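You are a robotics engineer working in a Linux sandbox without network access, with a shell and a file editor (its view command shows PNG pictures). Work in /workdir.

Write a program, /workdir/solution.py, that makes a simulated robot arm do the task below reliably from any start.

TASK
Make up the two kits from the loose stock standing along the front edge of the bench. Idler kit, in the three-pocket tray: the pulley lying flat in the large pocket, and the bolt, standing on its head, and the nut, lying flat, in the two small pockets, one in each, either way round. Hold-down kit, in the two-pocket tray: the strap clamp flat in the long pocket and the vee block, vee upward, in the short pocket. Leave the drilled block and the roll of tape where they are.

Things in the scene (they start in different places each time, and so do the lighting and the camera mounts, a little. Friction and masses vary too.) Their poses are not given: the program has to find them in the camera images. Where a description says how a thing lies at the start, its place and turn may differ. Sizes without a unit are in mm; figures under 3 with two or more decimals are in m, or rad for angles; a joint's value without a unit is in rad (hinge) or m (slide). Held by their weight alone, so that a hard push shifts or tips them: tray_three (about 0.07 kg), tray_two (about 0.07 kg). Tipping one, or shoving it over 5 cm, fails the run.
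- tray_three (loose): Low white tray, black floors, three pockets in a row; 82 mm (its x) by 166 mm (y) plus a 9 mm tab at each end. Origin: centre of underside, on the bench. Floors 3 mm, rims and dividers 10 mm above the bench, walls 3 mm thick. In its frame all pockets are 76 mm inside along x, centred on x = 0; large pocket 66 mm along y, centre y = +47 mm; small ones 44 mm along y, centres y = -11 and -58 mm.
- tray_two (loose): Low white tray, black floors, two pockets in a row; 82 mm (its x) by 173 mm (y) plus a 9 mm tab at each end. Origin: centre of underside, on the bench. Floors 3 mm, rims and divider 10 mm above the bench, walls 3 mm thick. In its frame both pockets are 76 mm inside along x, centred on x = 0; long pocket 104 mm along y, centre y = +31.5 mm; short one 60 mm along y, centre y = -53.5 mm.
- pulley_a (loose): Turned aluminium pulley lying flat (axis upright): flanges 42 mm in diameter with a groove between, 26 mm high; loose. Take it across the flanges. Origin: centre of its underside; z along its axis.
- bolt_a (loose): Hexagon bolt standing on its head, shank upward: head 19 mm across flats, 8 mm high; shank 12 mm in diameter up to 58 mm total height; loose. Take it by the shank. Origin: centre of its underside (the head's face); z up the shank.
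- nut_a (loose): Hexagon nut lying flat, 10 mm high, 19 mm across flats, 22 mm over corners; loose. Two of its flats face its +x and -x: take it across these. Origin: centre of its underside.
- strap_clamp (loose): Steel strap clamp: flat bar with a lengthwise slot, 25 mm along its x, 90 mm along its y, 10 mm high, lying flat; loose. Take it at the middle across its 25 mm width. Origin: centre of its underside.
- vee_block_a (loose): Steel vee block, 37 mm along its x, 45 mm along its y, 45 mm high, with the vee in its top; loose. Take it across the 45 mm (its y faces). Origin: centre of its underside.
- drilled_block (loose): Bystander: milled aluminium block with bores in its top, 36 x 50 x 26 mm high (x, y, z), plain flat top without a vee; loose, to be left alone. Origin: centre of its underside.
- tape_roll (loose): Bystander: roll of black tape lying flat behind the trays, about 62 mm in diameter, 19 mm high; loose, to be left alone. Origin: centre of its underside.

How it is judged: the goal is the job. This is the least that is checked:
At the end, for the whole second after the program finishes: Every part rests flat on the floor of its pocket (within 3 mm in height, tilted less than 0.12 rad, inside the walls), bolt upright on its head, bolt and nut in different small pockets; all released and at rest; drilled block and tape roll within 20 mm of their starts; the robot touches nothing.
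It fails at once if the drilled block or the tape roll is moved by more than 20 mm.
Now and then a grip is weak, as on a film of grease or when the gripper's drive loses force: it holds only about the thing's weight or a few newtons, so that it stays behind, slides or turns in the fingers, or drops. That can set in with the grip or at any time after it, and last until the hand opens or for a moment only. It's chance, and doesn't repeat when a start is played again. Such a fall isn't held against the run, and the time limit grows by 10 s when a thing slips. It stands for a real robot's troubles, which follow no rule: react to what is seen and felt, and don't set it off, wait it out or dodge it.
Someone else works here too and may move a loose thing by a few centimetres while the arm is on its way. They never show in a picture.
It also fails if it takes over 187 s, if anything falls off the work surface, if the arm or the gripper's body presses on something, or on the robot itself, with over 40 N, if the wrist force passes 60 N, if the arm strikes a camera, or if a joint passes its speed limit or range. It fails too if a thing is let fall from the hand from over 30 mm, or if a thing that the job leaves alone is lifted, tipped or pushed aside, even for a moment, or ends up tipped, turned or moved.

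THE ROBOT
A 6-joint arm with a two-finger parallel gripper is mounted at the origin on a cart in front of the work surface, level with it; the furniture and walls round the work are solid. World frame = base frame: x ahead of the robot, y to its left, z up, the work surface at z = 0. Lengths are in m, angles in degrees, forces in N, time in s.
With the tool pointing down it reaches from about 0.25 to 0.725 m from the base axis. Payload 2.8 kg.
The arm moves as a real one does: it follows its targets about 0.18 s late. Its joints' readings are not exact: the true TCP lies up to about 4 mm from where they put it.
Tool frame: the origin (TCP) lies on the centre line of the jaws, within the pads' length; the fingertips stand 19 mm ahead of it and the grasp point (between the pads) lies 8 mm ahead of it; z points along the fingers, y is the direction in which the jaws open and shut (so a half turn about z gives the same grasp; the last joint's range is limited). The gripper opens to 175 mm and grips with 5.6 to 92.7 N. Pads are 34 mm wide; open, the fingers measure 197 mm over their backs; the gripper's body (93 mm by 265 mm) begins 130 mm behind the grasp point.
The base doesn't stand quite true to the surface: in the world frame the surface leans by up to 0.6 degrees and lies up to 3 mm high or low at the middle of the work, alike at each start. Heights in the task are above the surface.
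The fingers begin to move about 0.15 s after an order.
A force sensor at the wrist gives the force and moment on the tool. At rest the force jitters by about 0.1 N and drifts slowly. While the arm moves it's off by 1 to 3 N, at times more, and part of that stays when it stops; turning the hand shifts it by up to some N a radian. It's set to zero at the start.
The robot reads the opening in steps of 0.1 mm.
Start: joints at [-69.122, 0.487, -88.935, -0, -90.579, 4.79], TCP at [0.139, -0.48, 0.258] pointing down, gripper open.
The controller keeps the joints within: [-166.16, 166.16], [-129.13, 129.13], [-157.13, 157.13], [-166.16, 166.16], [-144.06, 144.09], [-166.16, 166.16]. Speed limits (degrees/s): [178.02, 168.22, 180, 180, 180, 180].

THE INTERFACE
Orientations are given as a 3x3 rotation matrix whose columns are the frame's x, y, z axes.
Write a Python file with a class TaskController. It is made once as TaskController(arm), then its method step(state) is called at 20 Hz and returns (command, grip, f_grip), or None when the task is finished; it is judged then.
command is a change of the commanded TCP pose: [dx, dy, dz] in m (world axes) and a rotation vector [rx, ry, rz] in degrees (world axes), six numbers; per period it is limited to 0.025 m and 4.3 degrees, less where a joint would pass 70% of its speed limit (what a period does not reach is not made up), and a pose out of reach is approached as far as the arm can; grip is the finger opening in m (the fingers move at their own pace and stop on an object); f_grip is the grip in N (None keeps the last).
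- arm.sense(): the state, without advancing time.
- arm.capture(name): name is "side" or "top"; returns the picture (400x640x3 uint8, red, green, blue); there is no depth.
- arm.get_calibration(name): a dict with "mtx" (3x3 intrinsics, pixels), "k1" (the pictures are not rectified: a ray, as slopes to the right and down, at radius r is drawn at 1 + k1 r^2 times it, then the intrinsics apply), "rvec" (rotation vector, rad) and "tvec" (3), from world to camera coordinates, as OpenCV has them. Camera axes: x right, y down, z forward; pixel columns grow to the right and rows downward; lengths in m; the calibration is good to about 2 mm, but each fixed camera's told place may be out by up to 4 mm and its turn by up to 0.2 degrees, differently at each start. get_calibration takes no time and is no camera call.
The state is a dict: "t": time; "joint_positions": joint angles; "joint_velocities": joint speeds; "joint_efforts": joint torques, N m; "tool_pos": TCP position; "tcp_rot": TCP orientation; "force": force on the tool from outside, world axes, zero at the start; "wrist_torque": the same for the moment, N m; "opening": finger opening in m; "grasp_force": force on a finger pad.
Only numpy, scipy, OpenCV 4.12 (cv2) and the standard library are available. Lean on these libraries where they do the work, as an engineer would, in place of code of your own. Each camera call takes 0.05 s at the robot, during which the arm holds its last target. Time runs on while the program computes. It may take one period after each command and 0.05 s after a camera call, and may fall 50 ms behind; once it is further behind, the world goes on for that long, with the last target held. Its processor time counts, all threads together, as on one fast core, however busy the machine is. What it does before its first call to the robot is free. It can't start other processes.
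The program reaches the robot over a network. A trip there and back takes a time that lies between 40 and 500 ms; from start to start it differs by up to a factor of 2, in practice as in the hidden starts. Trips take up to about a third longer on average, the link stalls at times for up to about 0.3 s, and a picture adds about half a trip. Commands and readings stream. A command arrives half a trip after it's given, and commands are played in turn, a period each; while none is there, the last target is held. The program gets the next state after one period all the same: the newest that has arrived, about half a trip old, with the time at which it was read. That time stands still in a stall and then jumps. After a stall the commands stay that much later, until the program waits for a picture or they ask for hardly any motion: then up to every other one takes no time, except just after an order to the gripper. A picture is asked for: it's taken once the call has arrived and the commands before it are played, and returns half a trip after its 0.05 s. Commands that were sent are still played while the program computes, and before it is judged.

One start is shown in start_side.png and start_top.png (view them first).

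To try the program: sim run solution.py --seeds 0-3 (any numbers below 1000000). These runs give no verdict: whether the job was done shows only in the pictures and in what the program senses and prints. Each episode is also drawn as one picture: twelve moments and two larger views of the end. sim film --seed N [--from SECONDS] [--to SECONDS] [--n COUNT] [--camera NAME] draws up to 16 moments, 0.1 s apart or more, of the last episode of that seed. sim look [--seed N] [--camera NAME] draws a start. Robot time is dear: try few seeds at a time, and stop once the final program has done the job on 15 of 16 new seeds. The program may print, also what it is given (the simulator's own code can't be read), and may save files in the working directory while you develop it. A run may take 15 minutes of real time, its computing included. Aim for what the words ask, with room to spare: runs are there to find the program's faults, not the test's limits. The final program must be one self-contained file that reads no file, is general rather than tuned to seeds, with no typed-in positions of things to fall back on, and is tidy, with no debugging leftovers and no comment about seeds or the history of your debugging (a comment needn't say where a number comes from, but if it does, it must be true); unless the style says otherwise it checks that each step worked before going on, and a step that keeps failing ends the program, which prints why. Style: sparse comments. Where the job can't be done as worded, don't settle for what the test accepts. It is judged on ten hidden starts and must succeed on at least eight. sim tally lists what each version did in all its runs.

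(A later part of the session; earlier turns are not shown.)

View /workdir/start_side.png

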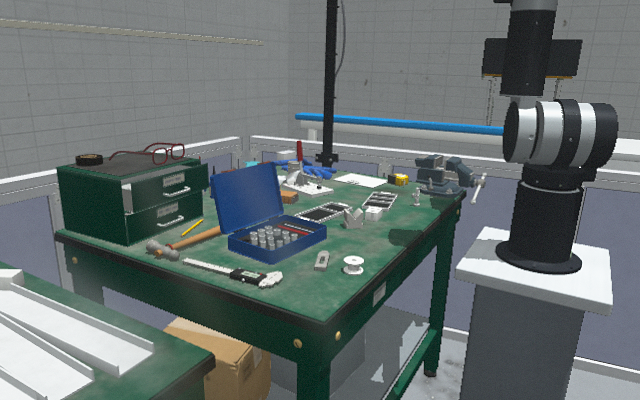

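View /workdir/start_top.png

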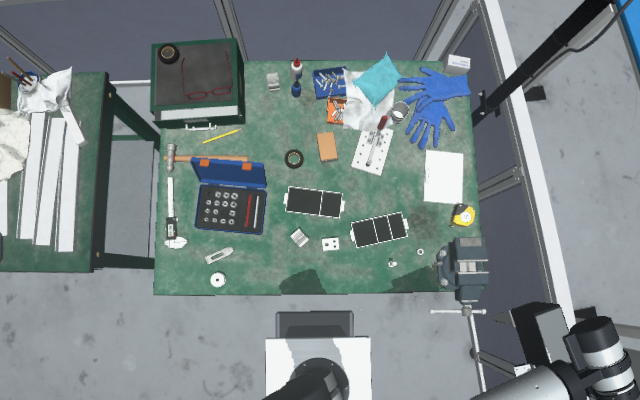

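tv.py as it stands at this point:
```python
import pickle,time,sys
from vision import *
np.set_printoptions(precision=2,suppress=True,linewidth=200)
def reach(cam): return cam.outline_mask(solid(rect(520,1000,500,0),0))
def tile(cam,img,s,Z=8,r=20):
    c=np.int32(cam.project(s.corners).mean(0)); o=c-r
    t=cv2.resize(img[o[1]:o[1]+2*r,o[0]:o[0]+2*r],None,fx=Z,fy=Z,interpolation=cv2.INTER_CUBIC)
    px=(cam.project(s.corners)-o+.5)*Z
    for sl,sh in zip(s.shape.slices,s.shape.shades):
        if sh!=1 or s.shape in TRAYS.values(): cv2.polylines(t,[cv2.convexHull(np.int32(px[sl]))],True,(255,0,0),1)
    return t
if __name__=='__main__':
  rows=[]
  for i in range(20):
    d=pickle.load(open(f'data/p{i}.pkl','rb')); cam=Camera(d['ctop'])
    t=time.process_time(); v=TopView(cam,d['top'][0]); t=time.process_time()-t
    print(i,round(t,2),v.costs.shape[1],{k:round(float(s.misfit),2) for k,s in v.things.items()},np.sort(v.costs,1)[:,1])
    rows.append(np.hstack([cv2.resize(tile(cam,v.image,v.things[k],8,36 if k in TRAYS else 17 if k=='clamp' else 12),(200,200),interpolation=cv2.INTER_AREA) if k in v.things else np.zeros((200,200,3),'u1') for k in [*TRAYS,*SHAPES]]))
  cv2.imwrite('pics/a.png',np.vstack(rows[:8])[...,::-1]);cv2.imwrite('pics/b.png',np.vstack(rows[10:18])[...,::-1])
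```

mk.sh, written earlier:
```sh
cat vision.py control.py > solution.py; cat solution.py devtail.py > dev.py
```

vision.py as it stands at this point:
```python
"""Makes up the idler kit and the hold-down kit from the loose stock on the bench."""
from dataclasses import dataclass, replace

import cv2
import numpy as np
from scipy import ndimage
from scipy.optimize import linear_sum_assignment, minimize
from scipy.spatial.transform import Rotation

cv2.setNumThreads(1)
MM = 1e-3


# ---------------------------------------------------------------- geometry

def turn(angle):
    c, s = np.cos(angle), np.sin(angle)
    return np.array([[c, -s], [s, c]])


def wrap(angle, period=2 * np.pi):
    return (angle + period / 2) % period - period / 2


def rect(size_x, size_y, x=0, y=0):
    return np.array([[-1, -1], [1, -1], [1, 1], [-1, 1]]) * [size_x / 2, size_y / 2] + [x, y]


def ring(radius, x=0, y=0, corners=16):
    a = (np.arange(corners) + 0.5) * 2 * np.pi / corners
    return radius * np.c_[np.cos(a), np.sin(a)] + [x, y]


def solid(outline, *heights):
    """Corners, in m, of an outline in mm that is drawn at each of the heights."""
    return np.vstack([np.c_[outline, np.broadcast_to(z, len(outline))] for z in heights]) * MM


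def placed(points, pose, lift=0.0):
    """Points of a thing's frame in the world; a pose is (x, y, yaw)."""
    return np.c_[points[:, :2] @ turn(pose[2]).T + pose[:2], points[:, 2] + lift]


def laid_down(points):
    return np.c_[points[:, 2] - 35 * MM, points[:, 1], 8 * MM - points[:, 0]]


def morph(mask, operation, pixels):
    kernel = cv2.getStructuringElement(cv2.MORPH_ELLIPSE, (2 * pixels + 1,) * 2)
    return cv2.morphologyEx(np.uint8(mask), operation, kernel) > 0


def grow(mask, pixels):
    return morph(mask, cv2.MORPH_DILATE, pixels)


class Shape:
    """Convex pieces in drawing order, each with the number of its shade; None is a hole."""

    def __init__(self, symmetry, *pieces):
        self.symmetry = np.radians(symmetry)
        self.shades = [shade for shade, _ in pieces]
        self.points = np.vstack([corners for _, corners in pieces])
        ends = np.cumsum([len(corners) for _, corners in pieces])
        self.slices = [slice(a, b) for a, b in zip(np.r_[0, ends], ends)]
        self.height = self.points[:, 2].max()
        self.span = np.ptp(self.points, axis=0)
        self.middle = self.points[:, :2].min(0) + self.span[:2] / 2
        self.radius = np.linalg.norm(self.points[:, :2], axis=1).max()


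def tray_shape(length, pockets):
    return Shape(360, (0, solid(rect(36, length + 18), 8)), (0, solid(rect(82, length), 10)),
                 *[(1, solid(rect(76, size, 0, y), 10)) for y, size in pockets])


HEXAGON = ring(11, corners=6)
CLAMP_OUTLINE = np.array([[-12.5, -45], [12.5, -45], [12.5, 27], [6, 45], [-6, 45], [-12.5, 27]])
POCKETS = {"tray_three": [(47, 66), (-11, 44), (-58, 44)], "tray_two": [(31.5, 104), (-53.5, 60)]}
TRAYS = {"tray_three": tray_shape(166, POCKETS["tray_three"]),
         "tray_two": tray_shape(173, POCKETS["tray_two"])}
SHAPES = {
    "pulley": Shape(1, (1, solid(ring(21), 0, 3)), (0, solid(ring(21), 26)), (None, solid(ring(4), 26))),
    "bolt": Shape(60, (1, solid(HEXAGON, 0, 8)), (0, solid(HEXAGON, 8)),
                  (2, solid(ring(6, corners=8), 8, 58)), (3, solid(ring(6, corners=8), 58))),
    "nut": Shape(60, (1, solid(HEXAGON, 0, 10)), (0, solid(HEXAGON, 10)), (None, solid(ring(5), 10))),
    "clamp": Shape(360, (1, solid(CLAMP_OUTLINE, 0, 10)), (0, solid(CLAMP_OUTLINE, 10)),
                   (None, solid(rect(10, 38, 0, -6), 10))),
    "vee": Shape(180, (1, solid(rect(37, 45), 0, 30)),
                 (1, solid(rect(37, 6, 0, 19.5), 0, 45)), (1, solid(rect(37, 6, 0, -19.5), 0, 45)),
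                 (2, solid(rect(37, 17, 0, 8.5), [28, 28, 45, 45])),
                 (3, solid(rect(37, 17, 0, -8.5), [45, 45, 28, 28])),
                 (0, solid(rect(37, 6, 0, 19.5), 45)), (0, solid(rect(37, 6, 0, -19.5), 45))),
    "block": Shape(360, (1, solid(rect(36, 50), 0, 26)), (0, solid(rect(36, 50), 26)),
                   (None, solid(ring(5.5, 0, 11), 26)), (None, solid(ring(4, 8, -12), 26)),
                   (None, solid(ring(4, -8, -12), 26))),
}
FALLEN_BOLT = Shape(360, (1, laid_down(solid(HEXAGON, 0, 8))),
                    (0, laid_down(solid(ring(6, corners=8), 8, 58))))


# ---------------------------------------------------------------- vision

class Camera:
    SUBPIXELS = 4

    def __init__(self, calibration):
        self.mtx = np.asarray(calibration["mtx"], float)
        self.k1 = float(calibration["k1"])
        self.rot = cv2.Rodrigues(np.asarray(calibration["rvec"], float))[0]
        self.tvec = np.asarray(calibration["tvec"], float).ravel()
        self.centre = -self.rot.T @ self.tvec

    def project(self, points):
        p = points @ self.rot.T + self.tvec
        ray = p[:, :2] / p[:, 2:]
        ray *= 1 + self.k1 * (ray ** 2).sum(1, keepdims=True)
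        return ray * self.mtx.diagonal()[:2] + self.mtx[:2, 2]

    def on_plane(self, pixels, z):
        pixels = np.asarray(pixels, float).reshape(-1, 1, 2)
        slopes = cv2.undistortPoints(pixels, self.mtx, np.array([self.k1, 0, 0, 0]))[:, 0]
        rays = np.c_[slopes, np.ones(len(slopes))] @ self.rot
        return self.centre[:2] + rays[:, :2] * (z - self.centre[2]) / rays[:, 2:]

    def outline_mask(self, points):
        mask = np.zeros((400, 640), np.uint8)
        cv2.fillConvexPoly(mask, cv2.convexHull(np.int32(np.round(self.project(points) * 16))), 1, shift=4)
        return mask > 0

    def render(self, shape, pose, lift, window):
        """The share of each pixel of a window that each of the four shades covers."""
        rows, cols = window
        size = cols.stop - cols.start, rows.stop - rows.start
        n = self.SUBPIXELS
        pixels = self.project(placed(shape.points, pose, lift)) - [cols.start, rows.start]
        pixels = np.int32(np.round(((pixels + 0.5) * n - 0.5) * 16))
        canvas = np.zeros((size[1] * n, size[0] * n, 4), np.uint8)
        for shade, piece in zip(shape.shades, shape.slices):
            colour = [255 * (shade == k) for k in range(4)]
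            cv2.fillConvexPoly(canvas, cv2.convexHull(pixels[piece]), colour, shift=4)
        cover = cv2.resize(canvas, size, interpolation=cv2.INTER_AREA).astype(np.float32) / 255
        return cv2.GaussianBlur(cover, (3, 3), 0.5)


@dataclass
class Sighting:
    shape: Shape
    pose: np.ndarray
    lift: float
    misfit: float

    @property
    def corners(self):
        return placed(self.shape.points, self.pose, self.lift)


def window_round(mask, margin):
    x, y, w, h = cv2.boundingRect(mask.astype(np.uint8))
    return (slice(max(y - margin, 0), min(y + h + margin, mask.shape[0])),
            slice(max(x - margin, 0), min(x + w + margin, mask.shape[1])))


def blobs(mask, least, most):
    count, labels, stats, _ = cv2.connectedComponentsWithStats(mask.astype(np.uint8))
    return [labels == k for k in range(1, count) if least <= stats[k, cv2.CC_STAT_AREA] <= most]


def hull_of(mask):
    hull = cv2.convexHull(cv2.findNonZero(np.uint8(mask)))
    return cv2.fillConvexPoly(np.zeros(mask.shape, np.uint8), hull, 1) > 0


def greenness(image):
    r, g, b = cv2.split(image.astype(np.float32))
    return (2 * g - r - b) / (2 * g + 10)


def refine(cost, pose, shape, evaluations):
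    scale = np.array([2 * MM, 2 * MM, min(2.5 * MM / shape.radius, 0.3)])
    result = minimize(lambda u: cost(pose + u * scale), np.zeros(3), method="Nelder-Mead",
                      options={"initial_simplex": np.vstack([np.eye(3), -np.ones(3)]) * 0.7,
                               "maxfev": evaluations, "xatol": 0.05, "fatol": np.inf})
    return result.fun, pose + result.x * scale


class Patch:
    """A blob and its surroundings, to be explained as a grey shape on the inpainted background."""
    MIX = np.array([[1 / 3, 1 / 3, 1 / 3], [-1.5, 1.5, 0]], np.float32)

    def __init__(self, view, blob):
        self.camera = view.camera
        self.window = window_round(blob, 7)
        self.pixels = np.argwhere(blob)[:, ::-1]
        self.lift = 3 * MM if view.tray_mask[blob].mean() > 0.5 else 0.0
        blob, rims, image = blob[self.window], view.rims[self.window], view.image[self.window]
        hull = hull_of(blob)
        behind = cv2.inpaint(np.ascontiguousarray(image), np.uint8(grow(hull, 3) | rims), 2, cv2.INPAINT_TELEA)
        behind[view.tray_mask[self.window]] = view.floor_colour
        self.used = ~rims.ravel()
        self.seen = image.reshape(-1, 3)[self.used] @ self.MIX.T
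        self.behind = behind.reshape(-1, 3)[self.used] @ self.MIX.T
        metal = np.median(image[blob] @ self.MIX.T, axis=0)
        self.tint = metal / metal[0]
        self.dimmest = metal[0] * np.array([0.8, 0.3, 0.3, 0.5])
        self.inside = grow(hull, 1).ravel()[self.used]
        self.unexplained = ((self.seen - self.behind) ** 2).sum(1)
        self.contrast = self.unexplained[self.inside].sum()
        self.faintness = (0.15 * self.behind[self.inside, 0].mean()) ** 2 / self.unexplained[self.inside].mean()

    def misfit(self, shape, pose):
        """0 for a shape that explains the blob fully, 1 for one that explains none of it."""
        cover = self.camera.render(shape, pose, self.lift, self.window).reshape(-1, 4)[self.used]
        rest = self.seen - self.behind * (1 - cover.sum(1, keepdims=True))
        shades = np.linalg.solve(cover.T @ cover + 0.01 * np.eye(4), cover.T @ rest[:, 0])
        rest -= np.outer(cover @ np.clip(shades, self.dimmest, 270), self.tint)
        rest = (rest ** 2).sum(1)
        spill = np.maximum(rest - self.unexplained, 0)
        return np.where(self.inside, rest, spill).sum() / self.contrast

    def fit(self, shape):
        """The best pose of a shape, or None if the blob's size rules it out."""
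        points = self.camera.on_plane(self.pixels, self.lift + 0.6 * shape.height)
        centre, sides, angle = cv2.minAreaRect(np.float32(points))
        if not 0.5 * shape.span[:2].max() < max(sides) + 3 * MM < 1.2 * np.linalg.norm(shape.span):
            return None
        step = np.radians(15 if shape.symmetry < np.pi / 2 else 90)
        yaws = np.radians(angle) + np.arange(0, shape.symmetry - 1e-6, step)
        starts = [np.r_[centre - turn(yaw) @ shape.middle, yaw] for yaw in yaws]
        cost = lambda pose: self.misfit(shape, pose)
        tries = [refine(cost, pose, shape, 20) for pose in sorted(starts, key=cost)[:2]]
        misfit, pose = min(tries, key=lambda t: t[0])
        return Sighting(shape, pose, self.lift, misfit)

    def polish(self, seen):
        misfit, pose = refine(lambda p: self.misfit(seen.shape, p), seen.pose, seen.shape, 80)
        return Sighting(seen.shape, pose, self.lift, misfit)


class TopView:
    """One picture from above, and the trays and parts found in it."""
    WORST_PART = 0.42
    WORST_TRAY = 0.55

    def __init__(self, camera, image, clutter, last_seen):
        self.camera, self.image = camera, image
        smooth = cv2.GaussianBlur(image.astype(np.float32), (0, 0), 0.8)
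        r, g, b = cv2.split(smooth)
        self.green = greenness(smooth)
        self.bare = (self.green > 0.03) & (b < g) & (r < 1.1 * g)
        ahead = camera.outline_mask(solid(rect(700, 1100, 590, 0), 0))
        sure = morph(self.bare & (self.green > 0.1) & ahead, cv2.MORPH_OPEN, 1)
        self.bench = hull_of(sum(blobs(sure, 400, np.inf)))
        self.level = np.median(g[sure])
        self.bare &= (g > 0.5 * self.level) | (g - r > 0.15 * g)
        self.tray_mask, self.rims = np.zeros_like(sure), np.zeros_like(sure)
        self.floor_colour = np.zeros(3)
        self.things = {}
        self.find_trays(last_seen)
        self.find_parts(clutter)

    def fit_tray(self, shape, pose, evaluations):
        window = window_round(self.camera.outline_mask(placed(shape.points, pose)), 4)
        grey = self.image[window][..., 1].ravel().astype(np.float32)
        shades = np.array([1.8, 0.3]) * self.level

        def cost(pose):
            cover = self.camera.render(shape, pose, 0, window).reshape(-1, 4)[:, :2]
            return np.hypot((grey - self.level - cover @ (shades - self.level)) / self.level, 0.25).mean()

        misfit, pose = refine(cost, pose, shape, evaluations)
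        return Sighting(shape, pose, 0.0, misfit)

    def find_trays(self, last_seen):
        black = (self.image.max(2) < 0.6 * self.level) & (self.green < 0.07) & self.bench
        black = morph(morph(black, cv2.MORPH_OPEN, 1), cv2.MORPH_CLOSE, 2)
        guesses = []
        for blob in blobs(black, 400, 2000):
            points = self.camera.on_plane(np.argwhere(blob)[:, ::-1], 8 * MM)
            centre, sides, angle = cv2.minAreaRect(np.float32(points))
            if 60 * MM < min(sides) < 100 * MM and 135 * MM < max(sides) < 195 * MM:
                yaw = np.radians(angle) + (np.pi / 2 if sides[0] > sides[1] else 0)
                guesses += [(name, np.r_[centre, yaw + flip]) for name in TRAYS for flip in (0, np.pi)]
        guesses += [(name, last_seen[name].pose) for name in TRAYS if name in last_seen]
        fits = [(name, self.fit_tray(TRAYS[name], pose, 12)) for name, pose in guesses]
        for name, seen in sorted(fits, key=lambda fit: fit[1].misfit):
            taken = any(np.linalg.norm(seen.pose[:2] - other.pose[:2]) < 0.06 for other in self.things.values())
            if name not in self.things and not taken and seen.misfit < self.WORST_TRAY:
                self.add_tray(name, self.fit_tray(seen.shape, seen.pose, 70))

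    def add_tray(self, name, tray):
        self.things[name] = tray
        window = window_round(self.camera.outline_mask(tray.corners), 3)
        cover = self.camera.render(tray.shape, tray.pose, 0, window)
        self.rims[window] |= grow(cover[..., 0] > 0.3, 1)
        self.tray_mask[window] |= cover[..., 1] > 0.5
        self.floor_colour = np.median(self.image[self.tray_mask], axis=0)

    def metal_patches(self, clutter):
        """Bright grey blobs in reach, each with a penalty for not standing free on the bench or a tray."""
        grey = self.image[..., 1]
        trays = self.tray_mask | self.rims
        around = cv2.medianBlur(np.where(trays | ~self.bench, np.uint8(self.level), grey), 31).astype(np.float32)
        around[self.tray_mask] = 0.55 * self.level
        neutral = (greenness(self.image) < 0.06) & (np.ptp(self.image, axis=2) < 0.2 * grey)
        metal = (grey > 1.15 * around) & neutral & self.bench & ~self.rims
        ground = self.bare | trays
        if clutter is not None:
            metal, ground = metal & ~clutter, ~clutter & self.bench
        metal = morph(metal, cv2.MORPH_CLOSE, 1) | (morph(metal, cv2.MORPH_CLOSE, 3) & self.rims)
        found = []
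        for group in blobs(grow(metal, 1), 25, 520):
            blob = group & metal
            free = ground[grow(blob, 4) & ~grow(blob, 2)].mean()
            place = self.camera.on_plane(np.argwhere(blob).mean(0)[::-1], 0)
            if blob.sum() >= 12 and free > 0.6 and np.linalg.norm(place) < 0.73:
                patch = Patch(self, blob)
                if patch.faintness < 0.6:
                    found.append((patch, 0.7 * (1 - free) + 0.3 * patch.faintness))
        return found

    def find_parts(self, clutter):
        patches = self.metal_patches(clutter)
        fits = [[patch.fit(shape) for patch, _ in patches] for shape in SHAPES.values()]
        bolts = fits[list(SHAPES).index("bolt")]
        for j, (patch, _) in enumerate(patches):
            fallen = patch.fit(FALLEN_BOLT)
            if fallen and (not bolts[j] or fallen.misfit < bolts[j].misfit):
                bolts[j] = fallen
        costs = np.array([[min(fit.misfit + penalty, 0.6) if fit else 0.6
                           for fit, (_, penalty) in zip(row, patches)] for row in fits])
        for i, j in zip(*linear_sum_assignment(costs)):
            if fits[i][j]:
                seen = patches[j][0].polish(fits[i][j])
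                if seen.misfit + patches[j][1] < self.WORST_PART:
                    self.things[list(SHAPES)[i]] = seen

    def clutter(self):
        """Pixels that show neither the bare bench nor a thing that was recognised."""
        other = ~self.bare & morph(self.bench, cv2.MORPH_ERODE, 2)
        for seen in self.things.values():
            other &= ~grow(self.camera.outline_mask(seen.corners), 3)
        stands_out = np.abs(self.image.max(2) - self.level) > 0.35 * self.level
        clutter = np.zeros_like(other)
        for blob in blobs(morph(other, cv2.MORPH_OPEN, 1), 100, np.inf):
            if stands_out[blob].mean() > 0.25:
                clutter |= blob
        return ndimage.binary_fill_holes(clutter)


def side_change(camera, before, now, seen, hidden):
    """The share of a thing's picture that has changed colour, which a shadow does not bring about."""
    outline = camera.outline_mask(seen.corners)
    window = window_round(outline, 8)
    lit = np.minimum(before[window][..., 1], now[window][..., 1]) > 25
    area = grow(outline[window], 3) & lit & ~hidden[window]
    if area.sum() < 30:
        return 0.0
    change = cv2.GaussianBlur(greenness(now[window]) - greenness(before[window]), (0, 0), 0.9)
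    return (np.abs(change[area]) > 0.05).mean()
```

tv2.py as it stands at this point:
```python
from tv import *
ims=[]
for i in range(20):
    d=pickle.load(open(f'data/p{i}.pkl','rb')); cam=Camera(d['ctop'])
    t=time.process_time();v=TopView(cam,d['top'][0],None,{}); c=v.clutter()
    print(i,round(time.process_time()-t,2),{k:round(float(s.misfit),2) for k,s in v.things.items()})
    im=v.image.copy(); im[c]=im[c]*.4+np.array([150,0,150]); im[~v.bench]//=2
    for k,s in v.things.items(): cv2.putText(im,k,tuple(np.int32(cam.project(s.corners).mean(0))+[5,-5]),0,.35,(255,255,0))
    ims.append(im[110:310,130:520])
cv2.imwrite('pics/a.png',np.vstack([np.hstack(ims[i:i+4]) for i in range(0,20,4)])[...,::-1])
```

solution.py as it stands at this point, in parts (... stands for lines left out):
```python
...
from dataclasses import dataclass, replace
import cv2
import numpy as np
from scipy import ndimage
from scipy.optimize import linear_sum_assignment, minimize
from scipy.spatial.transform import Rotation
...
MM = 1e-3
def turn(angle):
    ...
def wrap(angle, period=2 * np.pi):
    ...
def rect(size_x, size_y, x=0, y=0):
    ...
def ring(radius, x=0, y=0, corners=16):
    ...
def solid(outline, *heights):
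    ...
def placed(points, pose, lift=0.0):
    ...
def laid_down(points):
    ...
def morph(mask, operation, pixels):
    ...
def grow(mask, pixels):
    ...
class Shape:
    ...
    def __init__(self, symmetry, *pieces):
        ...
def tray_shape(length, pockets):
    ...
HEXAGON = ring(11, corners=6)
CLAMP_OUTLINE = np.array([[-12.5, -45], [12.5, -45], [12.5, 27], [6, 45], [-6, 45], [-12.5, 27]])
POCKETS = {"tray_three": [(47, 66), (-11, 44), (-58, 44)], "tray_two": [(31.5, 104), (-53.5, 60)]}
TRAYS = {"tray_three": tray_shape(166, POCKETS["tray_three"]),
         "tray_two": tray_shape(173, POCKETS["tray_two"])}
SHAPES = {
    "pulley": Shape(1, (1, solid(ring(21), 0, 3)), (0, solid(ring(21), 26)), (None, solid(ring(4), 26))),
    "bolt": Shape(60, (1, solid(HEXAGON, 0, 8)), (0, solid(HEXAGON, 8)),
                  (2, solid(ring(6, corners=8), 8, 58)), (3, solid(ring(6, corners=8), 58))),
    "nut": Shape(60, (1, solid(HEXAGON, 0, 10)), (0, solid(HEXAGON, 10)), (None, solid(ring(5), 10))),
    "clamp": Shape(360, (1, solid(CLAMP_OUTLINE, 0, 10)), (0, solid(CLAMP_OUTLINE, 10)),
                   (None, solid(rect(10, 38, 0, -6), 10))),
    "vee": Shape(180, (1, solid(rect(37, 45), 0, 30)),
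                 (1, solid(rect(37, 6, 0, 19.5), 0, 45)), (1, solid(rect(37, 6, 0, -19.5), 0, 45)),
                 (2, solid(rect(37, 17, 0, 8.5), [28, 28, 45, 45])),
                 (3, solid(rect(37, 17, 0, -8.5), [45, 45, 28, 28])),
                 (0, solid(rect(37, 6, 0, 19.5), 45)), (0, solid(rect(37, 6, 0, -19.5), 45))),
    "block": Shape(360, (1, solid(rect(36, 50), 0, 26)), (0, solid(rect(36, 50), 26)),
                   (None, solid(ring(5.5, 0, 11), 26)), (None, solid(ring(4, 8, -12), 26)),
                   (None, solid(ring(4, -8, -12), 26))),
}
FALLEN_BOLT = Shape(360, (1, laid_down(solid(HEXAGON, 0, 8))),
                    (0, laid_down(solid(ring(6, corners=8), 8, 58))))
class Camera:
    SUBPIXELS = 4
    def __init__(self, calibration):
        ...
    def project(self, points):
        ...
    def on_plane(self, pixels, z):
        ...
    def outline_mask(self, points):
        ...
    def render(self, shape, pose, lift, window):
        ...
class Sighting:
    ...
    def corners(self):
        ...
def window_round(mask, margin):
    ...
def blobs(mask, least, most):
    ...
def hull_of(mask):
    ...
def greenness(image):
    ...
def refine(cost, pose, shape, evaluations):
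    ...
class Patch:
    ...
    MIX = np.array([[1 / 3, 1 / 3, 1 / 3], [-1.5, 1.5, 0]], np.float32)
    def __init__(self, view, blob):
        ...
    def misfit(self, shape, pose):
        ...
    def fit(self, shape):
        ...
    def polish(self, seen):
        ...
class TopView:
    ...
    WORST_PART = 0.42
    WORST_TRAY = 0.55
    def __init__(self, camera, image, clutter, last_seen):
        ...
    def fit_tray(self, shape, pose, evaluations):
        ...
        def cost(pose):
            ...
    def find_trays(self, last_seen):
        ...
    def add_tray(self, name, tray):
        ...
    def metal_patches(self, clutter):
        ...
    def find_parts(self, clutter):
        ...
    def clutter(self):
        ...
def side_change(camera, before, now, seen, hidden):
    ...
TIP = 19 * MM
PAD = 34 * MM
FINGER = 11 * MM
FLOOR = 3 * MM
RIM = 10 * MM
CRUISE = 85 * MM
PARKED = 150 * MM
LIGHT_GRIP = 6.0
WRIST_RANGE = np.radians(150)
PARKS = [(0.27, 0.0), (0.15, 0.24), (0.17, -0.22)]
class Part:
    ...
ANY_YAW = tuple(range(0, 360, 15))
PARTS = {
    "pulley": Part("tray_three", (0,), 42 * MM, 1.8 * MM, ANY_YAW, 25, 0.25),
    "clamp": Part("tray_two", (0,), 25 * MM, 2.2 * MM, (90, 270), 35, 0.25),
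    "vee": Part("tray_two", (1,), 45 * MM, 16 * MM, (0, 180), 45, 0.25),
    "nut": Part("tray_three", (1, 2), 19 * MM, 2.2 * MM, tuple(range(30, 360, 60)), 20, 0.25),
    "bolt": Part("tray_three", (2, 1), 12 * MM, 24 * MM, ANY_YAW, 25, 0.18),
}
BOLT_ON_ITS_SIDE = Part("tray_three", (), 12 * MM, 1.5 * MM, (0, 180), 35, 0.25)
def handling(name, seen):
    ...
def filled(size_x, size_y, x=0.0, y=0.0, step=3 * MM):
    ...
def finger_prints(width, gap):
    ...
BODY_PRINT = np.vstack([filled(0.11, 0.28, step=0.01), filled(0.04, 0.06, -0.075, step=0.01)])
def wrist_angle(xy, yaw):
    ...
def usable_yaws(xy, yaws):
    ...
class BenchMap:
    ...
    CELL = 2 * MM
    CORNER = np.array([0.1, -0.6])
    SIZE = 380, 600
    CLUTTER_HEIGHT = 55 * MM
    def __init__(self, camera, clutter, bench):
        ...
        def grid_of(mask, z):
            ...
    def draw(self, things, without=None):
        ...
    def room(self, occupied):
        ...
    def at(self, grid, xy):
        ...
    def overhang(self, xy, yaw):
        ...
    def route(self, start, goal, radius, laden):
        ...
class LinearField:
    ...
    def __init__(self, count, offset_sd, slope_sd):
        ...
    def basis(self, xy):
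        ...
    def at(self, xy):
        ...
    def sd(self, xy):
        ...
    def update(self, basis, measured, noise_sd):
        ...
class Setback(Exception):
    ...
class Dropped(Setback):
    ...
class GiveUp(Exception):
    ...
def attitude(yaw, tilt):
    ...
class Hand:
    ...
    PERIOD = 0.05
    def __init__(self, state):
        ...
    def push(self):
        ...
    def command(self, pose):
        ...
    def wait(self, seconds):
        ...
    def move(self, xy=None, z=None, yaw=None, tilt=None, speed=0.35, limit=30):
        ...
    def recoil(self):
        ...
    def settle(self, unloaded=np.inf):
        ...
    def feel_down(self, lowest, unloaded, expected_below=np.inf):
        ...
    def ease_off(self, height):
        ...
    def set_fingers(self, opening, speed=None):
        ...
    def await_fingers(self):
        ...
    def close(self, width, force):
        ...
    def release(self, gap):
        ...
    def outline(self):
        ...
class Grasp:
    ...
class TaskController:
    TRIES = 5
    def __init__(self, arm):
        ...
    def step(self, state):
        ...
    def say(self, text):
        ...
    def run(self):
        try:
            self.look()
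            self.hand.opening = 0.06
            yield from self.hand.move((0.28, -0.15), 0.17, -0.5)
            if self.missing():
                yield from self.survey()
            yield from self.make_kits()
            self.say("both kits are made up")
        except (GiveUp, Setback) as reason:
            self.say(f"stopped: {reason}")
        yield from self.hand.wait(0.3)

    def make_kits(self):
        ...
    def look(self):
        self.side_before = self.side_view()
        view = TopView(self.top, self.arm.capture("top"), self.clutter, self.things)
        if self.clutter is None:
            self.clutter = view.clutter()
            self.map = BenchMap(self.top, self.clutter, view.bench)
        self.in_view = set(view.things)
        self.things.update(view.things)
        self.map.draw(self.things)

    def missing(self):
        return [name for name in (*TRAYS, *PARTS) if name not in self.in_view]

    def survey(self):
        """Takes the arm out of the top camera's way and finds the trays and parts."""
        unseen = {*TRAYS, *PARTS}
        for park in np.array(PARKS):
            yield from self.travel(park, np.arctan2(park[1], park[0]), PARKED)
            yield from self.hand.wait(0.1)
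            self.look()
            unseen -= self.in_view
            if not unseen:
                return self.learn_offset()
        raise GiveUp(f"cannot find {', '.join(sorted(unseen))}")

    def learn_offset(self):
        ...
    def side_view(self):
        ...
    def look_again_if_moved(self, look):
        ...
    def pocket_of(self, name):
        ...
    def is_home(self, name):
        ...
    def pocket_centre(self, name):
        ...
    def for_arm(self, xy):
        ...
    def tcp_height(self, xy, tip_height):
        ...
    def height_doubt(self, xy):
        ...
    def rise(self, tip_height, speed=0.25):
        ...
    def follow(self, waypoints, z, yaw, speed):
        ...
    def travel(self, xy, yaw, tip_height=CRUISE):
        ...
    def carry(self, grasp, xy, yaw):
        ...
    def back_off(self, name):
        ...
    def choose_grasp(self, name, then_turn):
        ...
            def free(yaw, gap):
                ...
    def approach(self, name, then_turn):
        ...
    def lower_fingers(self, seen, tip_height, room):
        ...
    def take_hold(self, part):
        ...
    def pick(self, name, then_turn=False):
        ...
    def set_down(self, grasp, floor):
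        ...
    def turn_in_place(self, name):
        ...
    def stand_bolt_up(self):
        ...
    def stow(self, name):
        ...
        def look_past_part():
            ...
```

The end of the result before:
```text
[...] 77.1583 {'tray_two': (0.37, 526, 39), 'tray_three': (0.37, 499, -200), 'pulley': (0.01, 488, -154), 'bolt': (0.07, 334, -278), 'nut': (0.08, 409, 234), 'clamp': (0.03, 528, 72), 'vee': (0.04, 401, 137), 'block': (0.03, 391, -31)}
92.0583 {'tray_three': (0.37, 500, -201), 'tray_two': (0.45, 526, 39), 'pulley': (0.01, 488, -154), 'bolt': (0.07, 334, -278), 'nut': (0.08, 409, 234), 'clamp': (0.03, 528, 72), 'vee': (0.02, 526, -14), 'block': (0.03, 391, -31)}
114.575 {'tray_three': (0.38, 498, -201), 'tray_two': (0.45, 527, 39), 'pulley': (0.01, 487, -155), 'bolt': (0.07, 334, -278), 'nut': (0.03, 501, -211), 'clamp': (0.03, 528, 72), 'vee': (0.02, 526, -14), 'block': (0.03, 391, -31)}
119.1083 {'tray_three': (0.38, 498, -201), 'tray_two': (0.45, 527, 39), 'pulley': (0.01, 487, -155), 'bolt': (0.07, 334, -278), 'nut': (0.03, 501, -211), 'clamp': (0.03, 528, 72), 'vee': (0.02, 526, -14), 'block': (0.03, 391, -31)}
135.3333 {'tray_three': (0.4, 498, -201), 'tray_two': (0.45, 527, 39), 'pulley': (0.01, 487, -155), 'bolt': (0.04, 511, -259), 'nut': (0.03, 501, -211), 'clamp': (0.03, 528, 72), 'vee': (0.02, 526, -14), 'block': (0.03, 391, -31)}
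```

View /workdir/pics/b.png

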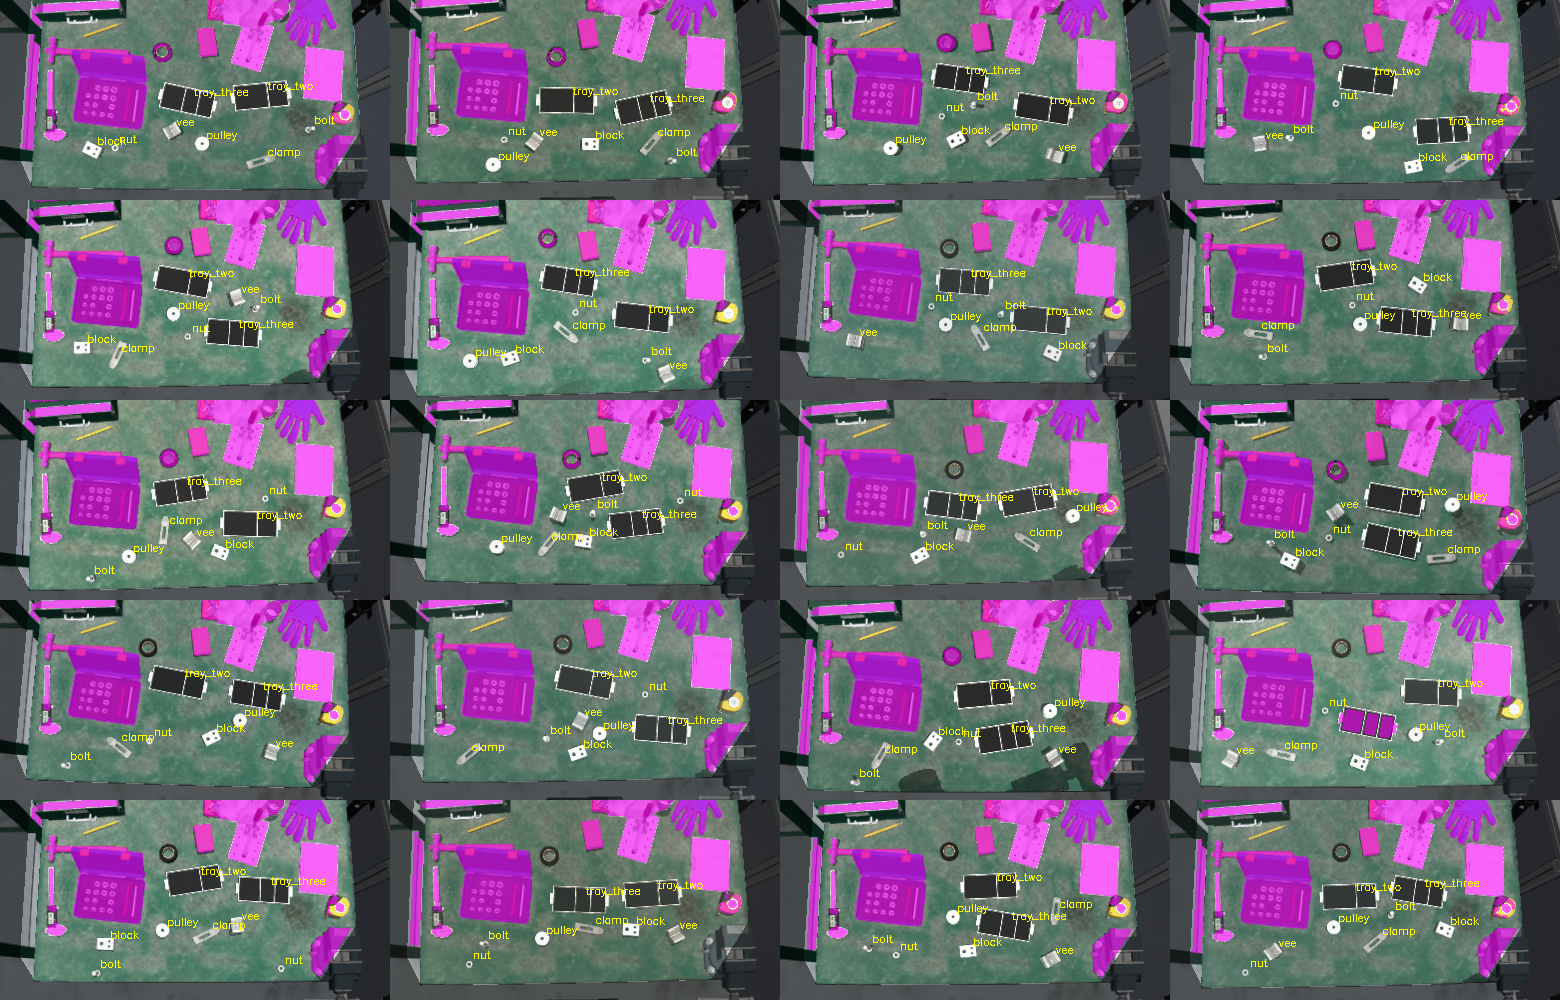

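```bash
cd /workdir; python3 - <<'E'
def between(s,a,b,new):
    i=s.index(a); j=s.index(b,i) if b else len(s); return s[:i]+new+s[j:]
def rep(s,a,b):
    assert a in s,a
    return s.replace(a,b)
s=open('vision.py').read()
s=between(s,"    def find_trays","        guesses += [(name, last_seen",'''    def black_oblongs(self):
        """Poses of tray-sized black areas, under several thresholds to allow for haze and shadow."""
        poses = []
        for brightest, greenest in ((0.4, 0.15), (0.6, 0.07), (0.6, 0.13), (0.72, 0.1)):
            black = (self.image[..., 1] < brightest * self.level) & (self.green < greenest) & self.bench
            for blob in blobs(morph(morph(black, cv2.MORPH_OPEN, 1), cv2.MORPH_CLOSE, 2), 400, 2000):
                points = self.camera.on_plane(np.argwhere(blob)[:, ::-1], 8 * MM)
                centre, sides, angle = cv2.minAreaRect(np.float32(points))
                new = all(np.linalg.norm(pose[:2] - centre) > 3 * MM for pose in poses)
                if new and 60 * MM < min(sides) < 95 * MM and 140 * MM < max(sides) < 190 * MM:
                    poses.append(np.r_[centre, np.radians(angle) + (np.pi / 2 if sides[0] > sides[1] else 0)])
        return poses

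    def find_trays(self, last_seen):
        guesses = [(name, pose + [0, 0, flip]) for pose in self.black_oblongs()
                   for name in TRAYS for flip in (0, np.pi)]
''')
s=rep(s,"g > 0.5 * self.level","g > 0.56 * self.level")
s=rep(s,"> 0.35 * self.level\n","> 0.35 * self.level\n        stands_out |= self.image[..., 2] > self.image[..., 1]\n")
s=rep(s,"def clutter(self):","def clutter(self, things):"); s=rep(s,"        for seen in self.things.values():\n            other","        for seen in things.values():\n            other")
open('vision.py','w').write(s)
s=open('control.py').read()
s=between(s,"        if self.clutter is None:","    def survey",'''        self.things.update(view.things)
        self.unseen = {*TRAYS, *PARTS} - set(view.things)
        if self.clutter is None:
            clutter = view.clutter(self.things)
            self.map = BenchMap(self.top, clutter, view.bench)
            if not self.unseen:
                self.clutter = clutter
        self.map.draw(self.things)

''')
s=rep(s,"unseen -= self.in_view","unseen &= self.unseen").replace("if self.missing():","if self.unseen:").replace("        self.things = {}\n","        self.things, self.unseen = {}, set()\n")
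open('control.py','w').write(s)
E
sed -i 's/s.missing()/s.unseen or ""/' devtail.py; sed -i 's/v.clutter()/v.clutter(v.things)/' tv2.py tl.py; sh mk.sh; OMP_NUM_THREADS=1 python3 tv2.py | awk '{print $2,NF}' | tr '\n' ' '
cat > tv4.py <<'E'
from tv import *
for i in range(20):
    d=pickle.load(open(f'data/p{i}.pkl','rb')); cam=Camera(d['ctop']); im=d['top'][0]
    v=TopView(cam,im,None,{}); g=greenness(im); sat=np.ptp(im,axis=2)/im[...,1].clip(1)
    o=[]
    for k in('clamp','vee','block'):
        m=morph(cam.outline_mask(v.things[k].corners),cv2.MORPH_ERODE,1); o+=[np.percentile(g[m],40),np.median(sat[m]),np.median(im[m][:,1])/v.level]
    print(i,v.level.round(),np.round(o,3),'floor',v.floor_colour,'bench g',np.percentile(v.green[v.bare&v.bench],[5,50]))
E
python3 tv4.py
```

View /workdir/pics/a.png

```text
2.33 18 2.34 18 2.07 18 1.88 18 2.17 18 2.34 18 2.13 18 2.1 18 2.24 18 2.24 18 2.22 18 2.11 18 2.3 18 1.79 18 2.16 18 2.22 18 2.37 18 2.22 18 2.14 18 1.61 18 0 121.0 [0.02 0.03 1.38 0.01 0.02 1.61 0.   0.   2.08] floor [47. 48. 47.] bench g [0.07 0.16]
1 119.0 [0.02 0.06 1.42 0.02 0.06 1.58 0.   0.01 2.12] floor [46. 46. 44.] bench g [0.06 0.16]
2 124.0 [0.02 0.04 1.36 0.01 0.03 1.57 0.   0.   2.03] floor [40. 40. 40.] bench g [0.07 0.16]
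3 120.0 [0.01 0.01 1.41 0.   0.01 1.47 0.   0.   2.1 ] floor [46. 48. 49.] bench g [0.07 0.15]
4 140.0 [0.01 0.04 1.48 0.01 0.04 1.43 0.   0.01 1.78] floor [46. 44. 45.] bench g [0.07 0.16]
5 140.0 [0.02 0.03 1.48 0.01 0.02 1.44 0.   0.01 1.77] floor [45. 46. 47.] bench g [0.07 0.17]
6 127.0 [0.01 0.02 1.45 0.01 0.02 1.42 0.   0.01 1.84] floor [56. 60. 60.] bench g [0.06 0.15]
7 121.0 [0.01 0.02 1.46 0.01 0.01 1.39 0.   0.   2.02] floor [39. 40. 39.] bench g [0.07 0.16]
8 139.0 [0.01 0.08 1.44 0.01 0.08 1.43 0.   0.02 1.79] floor [48. 48. 48.] bench g [0.07 0.16]
9 128.0 [0.01 0.03 1.49 0.01 0.02 1.46 0.   0.   1.94] floor [47. 48. 47.] bench g [0.07 0.16]
10 119.0 [0.01 0.03 1.46 0.01 0.03 1.55 0.   0.   2.11] floor [54. 58. 57.] bench g [0.06 0.15]
11 115.0 [0.01 0.02 1.41 0.01 0.01 1.52 0.   0.   2.18] floor [42. 42. 43.] bench g [0.07 0.16]
12 126.0 [0.01 0.02 1.47 0.01 0.02 1.45 0.   0.   1.99] floor [40. 41. 42.] bench g [0.07 0.16]
13 122.0 [0.02 0.03 1.44 0.02 0.02 1.51 0.   0.   2.08] floor [55. 59. 58.] bench g [0.06 0.15]
14 117.0 [0.01 0.03 1.53 0.01 0.03 1.52 0.   0.   2.15] floor [43. 42. 41.] bench g [0.07 0.16]
15 143.0 [0.02 0.03 1.4  0.02 0.03 1.37 0.   0.   1.72] floor [61. 66. 62.] bench g [0.06 0.15]
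16 134.0 [0.02 0.03 1.46 0.01 0.02 1.48 0.   0.01 1.87] floor [45. 47. 47.] bench g [0.07 0.17]
17 115.0 [0.02 0.08 1.43 0.02 0.08 1.45 0.   0.02 2.15] floor [54. 58. 54.] bench g [0.05 0.15]
18 121.0 [0.02 0.04 1.4  0.01 0.03 1.53 0.   0.   2.09] floor [44. 45. 45.] bench g [0.07 0.16]
19 119.0 [0.01 0.02 1.48 0.01 0.02 1.44 0.   0.01 2.11] floor [51. 54. 53.] bench g [0.06 0.15]
```

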